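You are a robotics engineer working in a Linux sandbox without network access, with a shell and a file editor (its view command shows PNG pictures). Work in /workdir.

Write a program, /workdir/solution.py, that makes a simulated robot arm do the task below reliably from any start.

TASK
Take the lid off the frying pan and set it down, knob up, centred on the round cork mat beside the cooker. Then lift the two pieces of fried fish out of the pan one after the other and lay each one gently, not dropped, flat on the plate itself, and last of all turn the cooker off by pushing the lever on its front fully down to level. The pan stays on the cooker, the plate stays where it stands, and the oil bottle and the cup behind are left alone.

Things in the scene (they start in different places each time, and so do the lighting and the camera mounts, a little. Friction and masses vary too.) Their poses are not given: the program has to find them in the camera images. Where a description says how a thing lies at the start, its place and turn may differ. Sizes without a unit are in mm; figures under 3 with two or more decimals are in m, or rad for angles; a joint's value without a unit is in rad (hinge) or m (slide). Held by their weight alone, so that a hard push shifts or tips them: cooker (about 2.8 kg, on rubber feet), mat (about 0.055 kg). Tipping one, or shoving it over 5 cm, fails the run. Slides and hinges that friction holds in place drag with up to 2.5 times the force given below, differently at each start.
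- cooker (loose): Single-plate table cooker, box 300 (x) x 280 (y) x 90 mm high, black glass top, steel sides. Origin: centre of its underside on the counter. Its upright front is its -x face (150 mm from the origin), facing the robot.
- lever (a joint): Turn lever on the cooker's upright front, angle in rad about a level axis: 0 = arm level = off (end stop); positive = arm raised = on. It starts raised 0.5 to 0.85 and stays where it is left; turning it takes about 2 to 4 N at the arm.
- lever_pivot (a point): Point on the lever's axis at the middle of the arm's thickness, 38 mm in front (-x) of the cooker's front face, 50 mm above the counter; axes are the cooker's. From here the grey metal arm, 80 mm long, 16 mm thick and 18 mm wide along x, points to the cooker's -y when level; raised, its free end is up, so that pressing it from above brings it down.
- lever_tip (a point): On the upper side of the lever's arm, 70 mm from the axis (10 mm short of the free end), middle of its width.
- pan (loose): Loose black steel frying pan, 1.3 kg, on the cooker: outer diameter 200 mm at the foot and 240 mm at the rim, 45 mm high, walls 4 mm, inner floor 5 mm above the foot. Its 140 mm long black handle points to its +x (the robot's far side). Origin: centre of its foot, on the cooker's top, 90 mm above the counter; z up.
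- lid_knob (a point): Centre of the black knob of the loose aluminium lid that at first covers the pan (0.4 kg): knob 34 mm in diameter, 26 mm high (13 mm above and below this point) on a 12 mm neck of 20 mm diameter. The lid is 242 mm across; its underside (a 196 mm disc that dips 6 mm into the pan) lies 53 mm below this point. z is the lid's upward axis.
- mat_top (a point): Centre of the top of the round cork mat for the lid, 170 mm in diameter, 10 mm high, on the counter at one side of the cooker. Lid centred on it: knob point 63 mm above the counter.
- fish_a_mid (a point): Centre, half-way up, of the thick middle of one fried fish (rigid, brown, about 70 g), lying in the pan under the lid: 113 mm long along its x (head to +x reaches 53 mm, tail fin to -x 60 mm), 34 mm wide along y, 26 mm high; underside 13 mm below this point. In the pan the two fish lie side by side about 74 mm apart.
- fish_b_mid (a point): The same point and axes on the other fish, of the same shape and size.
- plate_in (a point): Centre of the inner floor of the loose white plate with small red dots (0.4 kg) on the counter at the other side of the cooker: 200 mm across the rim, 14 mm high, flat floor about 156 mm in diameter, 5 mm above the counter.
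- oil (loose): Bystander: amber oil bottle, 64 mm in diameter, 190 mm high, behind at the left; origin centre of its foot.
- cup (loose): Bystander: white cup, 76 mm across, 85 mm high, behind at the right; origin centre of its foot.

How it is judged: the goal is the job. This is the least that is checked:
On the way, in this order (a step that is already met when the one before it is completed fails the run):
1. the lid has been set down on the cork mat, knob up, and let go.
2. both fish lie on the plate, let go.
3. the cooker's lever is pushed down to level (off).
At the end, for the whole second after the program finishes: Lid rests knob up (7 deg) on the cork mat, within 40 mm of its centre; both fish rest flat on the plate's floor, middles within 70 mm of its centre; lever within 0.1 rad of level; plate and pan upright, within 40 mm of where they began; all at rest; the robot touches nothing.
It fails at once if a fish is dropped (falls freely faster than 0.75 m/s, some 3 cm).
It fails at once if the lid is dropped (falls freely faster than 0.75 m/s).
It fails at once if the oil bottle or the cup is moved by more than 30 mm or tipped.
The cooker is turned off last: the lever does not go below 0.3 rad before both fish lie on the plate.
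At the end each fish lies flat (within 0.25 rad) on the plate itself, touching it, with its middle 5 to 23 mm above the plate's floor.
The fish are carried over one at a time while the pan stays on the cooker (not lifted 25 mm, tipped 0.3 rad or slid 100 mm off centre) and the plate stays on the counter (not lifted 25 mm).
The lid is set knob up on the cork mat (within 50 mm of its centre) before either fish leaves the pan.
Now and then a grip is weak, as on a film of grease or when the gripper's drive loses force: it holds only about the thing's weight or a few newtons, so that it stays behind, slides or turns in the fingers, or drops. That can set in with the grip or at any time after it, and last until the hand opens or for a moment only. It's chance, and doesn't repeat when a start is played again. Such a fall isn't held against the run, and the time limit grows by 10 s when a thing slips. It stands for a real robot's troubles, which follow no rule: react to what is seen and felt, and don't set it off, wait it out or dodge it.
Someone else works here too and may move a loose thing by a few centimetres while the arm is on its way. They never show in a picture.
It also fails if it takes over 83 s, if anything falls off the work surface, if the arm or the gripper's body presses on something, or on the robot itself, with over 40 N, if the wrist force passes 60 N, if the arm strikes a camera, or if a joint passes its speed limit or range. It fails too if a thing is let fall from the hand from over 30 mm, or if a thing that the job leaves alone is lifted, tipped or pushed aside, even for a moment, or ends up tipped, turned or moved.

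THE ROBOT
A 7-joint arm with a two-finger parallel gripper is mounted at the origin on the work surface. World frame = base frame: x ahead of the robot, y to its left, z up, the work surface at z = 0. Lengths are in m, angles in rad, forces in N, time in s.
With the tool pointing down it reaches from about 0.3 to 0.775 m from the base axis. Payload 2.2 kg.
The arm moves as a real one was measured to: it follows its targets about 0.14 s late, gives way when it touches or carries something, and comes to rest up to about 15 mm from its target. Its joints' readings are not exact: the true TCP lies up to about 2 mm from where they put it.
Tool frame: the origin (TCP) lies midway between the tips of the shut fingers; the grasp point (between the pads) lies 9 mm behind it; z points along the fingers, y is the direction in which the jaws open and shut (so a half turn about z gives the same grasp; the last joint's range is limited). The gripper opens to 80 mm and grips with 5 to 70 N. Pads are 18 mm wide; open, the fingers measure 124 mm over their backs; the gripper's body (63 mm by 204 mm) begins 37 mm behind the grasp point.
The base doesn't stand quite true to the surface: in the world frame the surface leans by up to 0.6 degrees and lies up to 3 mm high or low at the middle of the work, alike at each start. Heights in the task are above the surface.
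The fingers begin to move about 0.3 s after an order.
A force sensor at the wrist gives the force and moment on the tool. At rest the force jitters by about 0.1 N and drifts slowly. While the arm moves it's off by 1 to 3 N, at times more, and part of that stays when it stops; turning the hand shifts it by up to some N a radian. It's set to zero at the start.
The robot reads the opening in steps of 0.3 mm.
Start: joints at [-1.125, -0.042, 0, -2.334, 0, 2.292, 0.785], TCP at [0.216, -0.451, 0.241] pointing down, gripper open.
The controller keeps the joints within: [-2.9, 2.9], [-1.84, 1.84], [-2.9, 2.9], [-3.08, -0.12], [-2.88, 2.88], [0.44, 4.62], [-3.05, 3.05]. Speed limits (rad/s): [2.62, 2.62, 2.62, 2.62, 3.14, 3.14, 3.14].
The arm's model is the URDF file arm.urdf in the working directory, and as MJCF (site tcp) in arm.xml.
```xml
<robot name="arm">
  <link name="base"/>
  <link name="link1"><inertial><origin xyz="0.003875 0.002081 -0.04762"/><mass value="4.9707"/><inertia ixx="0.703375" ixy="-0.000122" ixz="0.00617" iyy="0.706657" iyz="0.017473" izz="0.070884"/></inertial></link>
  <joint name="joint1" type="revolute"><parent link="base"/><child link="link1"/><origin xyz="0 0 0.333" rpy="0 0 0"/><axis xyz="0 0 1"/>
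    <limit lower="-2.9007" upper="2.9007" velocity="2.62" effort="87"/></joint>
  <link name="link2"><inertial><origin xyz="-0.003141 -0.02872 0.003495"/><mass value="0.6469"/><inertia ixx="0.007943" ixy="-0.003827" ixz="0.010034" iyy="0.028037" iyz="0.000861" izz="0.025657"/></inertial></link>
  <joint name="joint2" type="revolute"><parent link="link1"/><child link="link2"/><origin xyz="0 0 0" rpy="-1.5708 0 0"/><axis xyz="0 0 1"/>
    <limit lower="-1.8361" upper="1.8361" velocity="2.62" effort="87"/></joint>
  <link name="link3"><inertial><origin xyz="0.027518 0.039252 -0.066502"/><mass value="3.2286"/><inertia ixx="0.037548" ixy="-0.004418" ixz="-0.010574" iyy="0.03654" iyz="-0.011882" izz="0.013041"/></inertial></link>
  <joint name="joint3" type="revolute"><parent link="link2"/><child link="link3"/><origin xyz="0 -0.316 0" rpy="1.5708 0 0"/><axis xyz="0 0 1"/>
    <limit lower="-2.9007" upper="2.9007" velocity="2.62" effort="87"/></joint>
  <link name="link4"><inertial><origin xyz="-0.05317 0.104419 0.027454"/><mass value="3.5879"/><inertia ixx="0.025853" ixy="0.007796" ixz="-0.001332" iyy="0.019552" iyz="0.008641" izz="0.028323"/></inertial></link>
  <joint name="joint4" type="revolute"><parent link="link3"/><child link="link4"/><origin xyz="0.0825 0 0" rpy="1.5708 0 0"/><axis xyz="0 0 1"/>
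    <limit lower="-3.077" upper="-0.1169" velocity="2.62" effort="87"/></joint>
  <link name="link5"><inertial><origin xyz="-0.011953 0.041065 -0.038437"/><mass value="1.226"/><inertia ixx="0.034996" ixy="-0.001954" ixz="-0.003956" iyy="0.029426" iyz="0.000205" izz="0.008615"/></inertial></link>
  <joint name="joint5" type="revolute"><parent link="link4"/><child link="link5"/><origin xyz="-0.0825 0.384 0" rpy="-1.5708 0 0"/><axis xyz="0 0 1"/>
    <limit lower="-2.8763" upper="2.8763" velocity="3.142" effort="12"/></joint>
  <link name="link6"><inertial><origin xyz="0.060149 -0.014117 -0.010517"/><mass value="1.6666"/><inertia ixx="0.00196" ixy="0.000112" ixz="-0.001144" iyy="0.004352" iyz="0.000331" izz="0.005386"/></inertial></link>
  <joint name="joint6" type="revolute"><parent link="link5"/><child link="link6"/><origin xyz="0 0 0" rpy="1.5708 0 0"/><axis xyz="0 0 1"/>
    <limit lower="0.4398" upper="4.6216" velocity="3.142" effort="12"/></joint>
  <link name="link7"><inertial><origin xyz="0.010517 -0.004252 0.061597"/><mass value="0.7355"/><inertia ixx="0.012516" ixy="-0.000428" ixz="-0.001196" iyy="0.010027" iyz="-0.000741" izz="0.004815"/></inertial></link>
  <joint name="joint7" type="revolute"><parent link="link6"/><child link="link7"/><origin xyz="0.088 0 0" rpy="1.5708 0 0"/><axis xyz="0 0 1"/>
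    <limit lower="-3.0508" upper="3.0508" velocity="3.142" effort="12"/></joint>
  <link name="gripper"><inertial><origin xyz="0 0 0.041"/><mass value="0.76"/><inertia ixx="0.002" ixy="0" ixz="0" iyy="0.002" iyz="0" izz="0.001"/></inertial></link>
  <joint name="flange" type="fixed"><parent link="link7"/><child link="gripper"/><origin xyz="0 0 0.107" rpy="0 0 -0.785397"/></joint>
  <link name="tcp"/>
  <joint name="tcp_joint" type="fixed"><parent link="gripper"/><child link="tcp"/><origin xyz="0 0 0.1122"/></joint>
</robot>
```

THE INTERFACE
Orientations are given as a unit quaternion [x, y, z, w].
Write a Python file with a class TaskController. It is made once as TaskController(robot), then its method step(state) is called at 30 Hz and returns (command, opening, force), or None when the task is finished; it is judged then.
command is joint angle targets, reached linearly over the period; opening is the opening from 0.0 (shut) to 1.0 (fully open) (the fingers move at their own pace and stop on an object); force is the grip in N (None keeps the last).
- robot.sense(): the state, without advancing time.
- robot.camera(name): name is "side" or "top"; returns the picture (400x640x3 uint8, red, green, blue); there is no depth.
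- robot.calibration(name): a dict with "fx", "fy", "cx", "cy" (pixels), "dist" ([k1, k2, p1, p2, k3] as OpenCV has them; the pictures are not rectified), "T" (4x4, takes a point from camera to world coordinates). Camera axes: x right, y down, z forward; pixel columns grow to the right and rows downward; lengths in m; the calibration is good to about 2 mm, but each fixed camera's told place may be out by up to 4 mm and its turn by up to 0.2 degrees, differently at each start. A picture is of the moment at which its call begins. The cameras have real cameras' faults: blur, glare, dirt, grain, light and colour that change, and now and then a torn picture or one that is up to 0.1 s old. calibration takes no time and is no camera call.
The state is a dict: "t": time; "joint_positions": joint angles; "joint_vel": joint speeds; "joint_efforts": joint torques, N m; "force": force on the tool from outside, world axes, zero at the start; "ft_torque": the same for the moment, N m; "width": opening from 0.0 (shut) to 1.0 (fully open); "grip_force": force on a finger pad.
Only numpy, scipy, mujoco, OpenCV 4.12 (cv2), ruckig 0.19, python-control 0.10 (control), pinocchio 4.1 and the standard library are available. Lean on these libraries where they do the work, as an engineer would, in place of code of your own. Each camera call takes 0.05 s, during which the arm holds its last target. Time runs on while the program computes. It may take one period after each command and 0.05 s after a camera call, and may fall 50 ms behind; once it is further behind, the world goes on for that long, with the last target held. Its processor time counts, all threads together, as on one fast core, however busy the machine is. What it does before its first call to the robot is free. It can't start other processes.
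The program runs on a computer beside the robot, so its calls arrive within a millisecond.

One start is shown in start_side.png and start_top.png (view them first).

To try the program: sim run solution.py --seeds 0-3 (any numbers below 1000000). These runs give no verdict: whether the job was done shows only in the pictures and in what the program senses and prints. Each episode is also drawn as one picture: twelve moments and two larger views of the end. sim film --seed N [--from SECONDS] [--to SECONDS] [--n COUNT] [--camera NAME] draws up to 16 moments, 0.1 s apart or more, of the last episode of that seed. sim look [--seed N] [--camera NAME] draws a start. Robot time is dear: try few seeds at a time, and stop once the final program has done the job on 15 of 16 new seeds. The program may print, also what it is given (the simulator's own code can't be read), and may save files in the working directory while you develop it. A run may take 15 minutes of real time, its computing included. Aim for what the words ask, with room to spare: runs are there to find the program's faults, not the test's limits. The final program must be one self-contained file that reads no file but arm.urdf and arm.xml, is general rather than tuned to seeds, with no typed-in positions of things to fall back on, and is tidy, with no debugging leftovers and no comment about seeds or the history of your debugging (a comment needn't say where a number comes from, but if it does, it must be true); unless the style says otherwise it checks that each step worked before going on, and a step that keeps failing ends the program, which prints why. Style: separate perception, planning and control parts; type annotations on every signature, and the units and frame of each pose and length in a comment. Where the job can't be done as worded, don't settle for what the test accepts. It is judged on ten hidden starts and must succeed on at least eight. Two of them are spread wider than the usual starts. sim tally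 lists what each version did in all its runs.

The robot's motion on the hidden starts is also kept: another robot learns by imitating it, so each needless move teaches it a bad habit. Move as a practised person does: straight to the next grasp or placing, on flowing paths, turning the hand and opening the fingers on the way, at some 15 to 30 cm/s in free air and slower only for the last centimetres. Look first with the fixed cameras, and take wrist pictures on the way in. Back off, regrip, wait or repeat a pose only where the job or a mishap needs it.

View /workdir/start_side.png

View /workdir/start_top.png

```bash
cd /workdir; ls -la; cat arm.xml; sim --help; nproc; python -V
```

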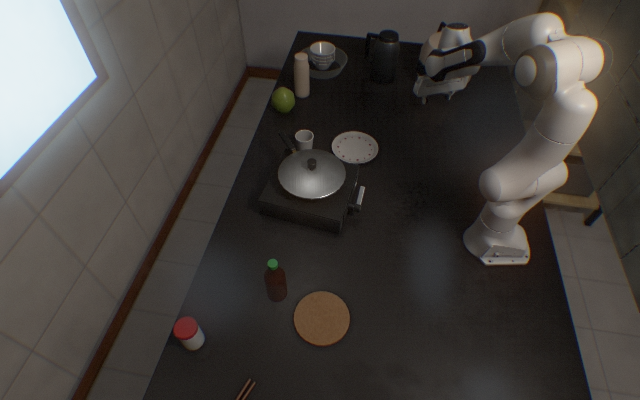

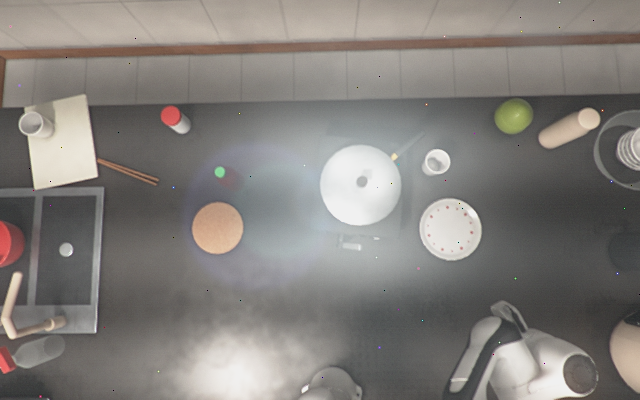

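```text
total 672
drwxr-xr-x  3 agent agent   4096 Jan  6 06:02 .
drwxr-xr-x 23 root  root    4096 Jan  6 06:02 ..
-rw-r--r--  1 agent agent   3568 Jan  1  1970 arm.urdf
-rw-r--r--  1 agent agent   2534 Jan  1  1970 arm.xml
drwxr-xr-x  2 agent agent   4096 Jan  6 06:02 pics
-rw-r--r--  1 agent agent 323615 Jan  1  1970 start_side.png
-rw-r--r--  1 agent agent 338367 Jan  1  1970 start_top.png
<mujoco model="arm">
  <compiler angle="radian" eulerseq="XYZ"/>
  <worldbody>
    <body name="link1" pos="0 0 0.333" euler="0 0 0">
      <joint name="joint1" axis="0 0 1" range="-2.9007 2.9007" armature="0.258"/>
      <inertial pos="0.003875 0.002081 -0.04762" mass="4.9707" fullinertia="0.703375 0.706657 0.070884 -0.000122 0.00617 0.017473"/>
      <body name="link2" pos="0 0 0" euler="-1.5708 0 0">
        <joint name="joint2" axis="0 0 1" range="-1.8361 1.8361" armature="0.307"/>
        <inertial pos="-0.003141 -0.02872 0.003495" mass="0.6469" fullinertia="0.007943 0.028037 0.025657 -0.003827 0.010034 0.000861"/>
        <body name="link3" pos="0 -0.316 0" euler="1.5708 0 0">
          <joint name="joint3" axis="0 0 1" range="-2.9007 2.9007" armature="0.185"/>
          <inertial pos="0.027518 0.039252 -0.066502" mass="3.2286" fullinertia="0.037548 0.03654 0.013041 -0.004418 -0.010574 -0.011882"/>
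          <body name="link4" pos="0.0825 0 0" euler="1.5708 0 0">
            <joint name="joint4" axis="0 0 1" range="-3.077 -0.1169" armature="0.19"/>
            <inertial pos="-0.05317 0.104419 0.027454" mass="3.5879" fullinertia="0.025853 0.019552 0.028323 0.007796 -0.001332 0.008641"/>
            <body name="link5" pos="-0.0825 0.384 0" euler="-1.5708 0 0">
              <joint name="joint5" axis="0 0 1" range="-2.8763 2.8763" armature="0.03"/>
              <inertial pos="-0.011953 0.041065 -0.038437" mass="1.226" fullinertia="0.034996 0.029426 0.008615 -0.001954 -0.003956 0.000205"/>
              <body name="link6" pos="0 0 0" euler="1.5708 0 0">
                <joint name="joint6" axis="0 0 1" range="0.4398 4.6216" armature="0.056"/>
                <inertial pos="0.060149 -0.014117 -0.010517" mass="1.6666" fullinertia="0.00196 0.004352 0.005386 0.000112 -0.001144 0.000331"/>
                <body name="link7" pos="0.088 0 0" euler="1.5708 0 0">
                  <joint name="joint7" axis="0 0 1" range="-3.0508 3.0508" armature="0.037"/>
                  <inertial pos="0.010517 -0.004252 0.061597" mass="0.7355" fullinertia="0.012516 0.010027 0.004815 -0.000428 -0.001196 -0.000741"/>
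                  <body name="gripper" pos="0 0 0.107" euler="0 0 -0.785397">
                    <inertial pos="0 0 0.041" mass="0.76" diaginertia="0.002 0.002 0.001"/>
                    <site name="tcp" pos="0 0 0.1122"/>
                  </body>
                </body>
              </body>
            </body>
          </body>
        </body>
      </body>
    </body>
  </worldbody>
</mujoco>usage: sim [-h] {run,look,film,tally} ...

positional arguments:
  {run,look,film,tally}

options:
  -h, --help            show this help message and exit
4
Python 3.13.15
```

```bash
cd /workdir; sim run --help; sim look --help; sim film --help; sim tally --help; ls pics; which sim; python -c "import matplotlib; print(matplotlib.__version__)"; pip list 2>/dev/null
```

```text
usage: sim run [-h] [--seeds SEEDS] [--film] program

positional arguments:
  program

options:
  -h, --help     show this help message and exit
  --seeds SEEDS
  --film
usage: sim look [-h] [--seed SEED] [--camera CAMERA]

options:
  -h, --help       show this help message and exit
  --seed SEED
  --camera CAMERA
usage: sim film [-h] [--seed SEED] [--from START] [--to STOP] [--n N]
                [--camera CAMERA]

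options:
  -h, --help       show this help message and exit
  --seed SEED
  --from START
  --to STOP
  --n N
  --camera CAMERA
usage: sim tally [-h] [program]

positional arguments:
  program

options:
  -h, --help  show this help message and exit
/bin/sim
3.11.2
```

```bash
cd /workdir; mkdir -p dev data; cat > dev/cap.py <<'E'
import numpy as np, pickle, time, os
class TaskController:
    def __init__(s, robot):
        s.r=robot
    def step(s, st):
        d={'st':st}
        for c in ('top','side'):
            d[c]=[s.r.camera(c) for _ in range(3)]
            d['cal_'+c]=s.r.calibration(c)
        n=len(os.listdir('data'))
        pickle.dump(d,open('data/start%02d.pkl'%n,'wb'))
        print(n,st,d['cal_top'],d['cal_side'])
        return None
E
time sim run dev/cap.py --seeds 0-1; ls data pics; sim look --seed 1
```

```text
seed 0: ran (1.6 s)
  peaks (forces smoothed over 0.04 s; joint_speed as a share of its limit): {'wrist_N': 0.05, 'joint_speed': 0.0}
  printed:
    1 {'t': 0.0, 'joint_positions': array([-1.12510181e+00, -4.07026206e-02,  1.28955563e-04, -2.33393095e+00,
           -3.26873992e-08,  2.29225430e+00,  7.85403578e-01]), 'joint_vel': array([-1.01161658e-03,  6.91338555e-05, -5.88112220e-04,  7.16987842e-04,
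            7.88734921e-04,  1.85956601e-03,  1.94443531e-04]), 'joint_efforts': array([ -0.16299533, -26.68602296,  -0.1602081 ,  20.91508919,
             0.47658216,   2.33128727,  -0.03867446]), 'force': array([0., 0., 0.]), 'ft_torque': array([-0.00363536, -0.00235149, -0.00546816]), 'grip_force': 0.0, 'width': 1.0009937888198757} {'fx': 384.85, 'fy': 384.85, 'cx': 319.5, 'cy': 199.5, 'dist': array([-0.,  0.,  0.,  0.,  0.]), 'T': array([[ 0.01247705, -0.99291029,  0.11820945,  0.43049629],
           [-0.99990571, -0.01171129,  0.00717046, -0.00587846],
           [-0.00573524, -0.11828777, -0.99296279,  1.27673928],
           [ 0.        ,  0.        ,  0.        ,  1.        ]])} {'fx': 384.2166666666667, 'fy': 384.0944444444445, 'cx': 321.66666666666663, 'cy': 199.23888888888888, 'dist': array([ 7.630e-03, -4.988e-02, -9.000e-05, -4.700e-04,  3.309e-02]), 'T': array([[-0.98683294, -0.12165282,  0.10658959,  0.43278718],
           [-0.16161719,  0.76762907, -0.62018182,  0.8022194 ],
           [-0.0063744 , -0.62924256, -0.77718284,  1.13028133],
           [ 0.        ,  0.        ,  0.        ,  1.        ]])}
seed 1: ran (1.6 s)
  peaks (forces smoothed over 0.04 s; joint_speed as a share of its limit): {'wrist_N': 0.05, 'joint_speed': 0.0}
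  printed:
    0 {'t': 0.0, 'joint_positions': array([-1.12509940e+00, -4.07004158e-02,  1.25600441e-04, -2.33393334e+00,
            6.46925737e-07,  2.29226066e+00,  7.85398823e-01]), 'joint_vel': array([-0.00087016,  0.00042839,  0.00125748,  0.00155385,  0.00091016,
            0.00112529,  0.00047159]), 'joint_efforts': array([ -0.15794828, -26.64846811,  -0.14215412,  20.95979404,
             0.51003554,   2.34571096,  -0.03926247]), 'force': array([0., 0., 0.]), 'ft_torque': array([ 0.00539604, -0.01234588,  0.00365266]), 'grip_force': 0.0, 'width': 1.0009937888198757} {'fx': 384.85, 'fy': 384.85, 'cx': 319.5, 'cy': 199.5, 'dist': array([-0.,  0.,  0.,  0.,  0.]), 'T': array([[ 0.01411713, -0.99244237,  0.12189691,  0.43236619],
           [-0.99967264, -0.01661024, -0.01946072,  0.01413602],
           [ 0.02133838, -0.12158227, -0.99235197,  1.26033248],
           [ 0.        ,  0.        ,  0.        ,  1.        ]])} {'fx': 384.2166666666667, 'fy': 384.0944444444445, 'cx': 321.66666666666663, 'cy': 199.23888888888888, 'dist': array([ 7.630e-03, -4.988e-02, -9.000e-05, -4.700e-04,  3.309e-02]), 'T': array([[-0.99210946, -0.09433728,  0.08257907,  0.44921941],
           [-0.12528515,  0.77086796, -0.62455282,  0.79988714],
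           [-0.00473895, -0.62997069, -0.77660445,  1.12588688],
           [ 0.        ,  0.        ,  0.        ,  1.        ]])}
2 run
data:
start00.pkl
start01.pkl

pics:
picture: /workdir/pics/look_1.png

real	0m14.134s
user	0m0.053s
sys	0m0.008s
```

View /workdir/pics/look_1.png

```bash
cd /workdir; sed -i "s/n=len(os.listdir('data'))/n=int(abs(d['cal_top']['T'][0,3])*1e7)%100000/; s/start%02d/start%05d/; s/print(n,st.*/print(n)/" dev/cap.py; rm data/*; sim run dev/cap.py --seeds 0-15 | grep -v peaks | paste - - - | head -20; ls data
```

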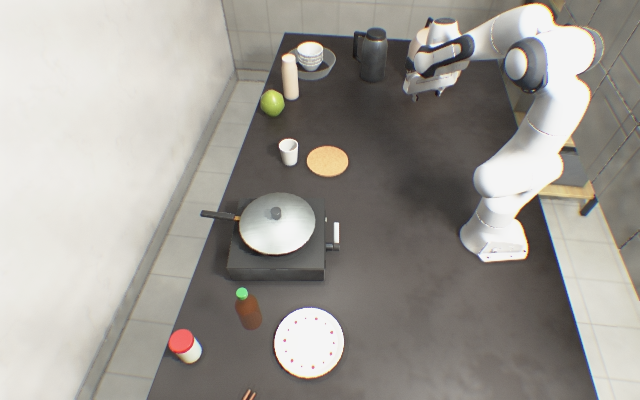

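```text
seed 0: ran (1.76 s, 0.16 s of it while the program computed)	  printed:	    4962
seed 1: ran (1.72 s, 0.12 s of it while the program computed)	  printed:	    23661
seed 2: ran (1.67 s, 0.07 s of it while the program computed)	  printed:	    84342
seed 3: ran (1.69 s, 0.09 s of it while the program computed)	  printed:	    74975
seed 4: ran (1.6 s)	  printed:	    85906
seed 5: ran (1.6 s)	  printed:	    50962
seed 6: ran (1.6 s)	  printed:	    78685
seed 7: ran (1.6 s)	  printed:	    77138
seed 8: ran (1.6 s)	  printed:	    12702
seed 9: ran (1.6 s)	  printed:	    47648
seed 10: ran (1.6 s)	  printed:	    74788
seed 11: ran (1.6 s)	  printed:	    36958
seed 12: ran (1.6 s)	  printed:	    6818
seed 13: ran (1.6 s)	  printed:	    53753
seed 14: ran (1.6 s)	  printed:	    8229
seed 15: ran (1.6 s)	  printed:	    98593
16 run		
start04962.pkl
start06818.pkl
start08229.pkl
start12702.pkl
start23661.pkl
start36958.pkl
start47648.pkl
start50962.pkl
start53753.pkl
start74788.pkl
start74975.pkl
start77138.pkl
start78685.pkl
start84342.pkl
start85906.pkl
start98593.pkl
```

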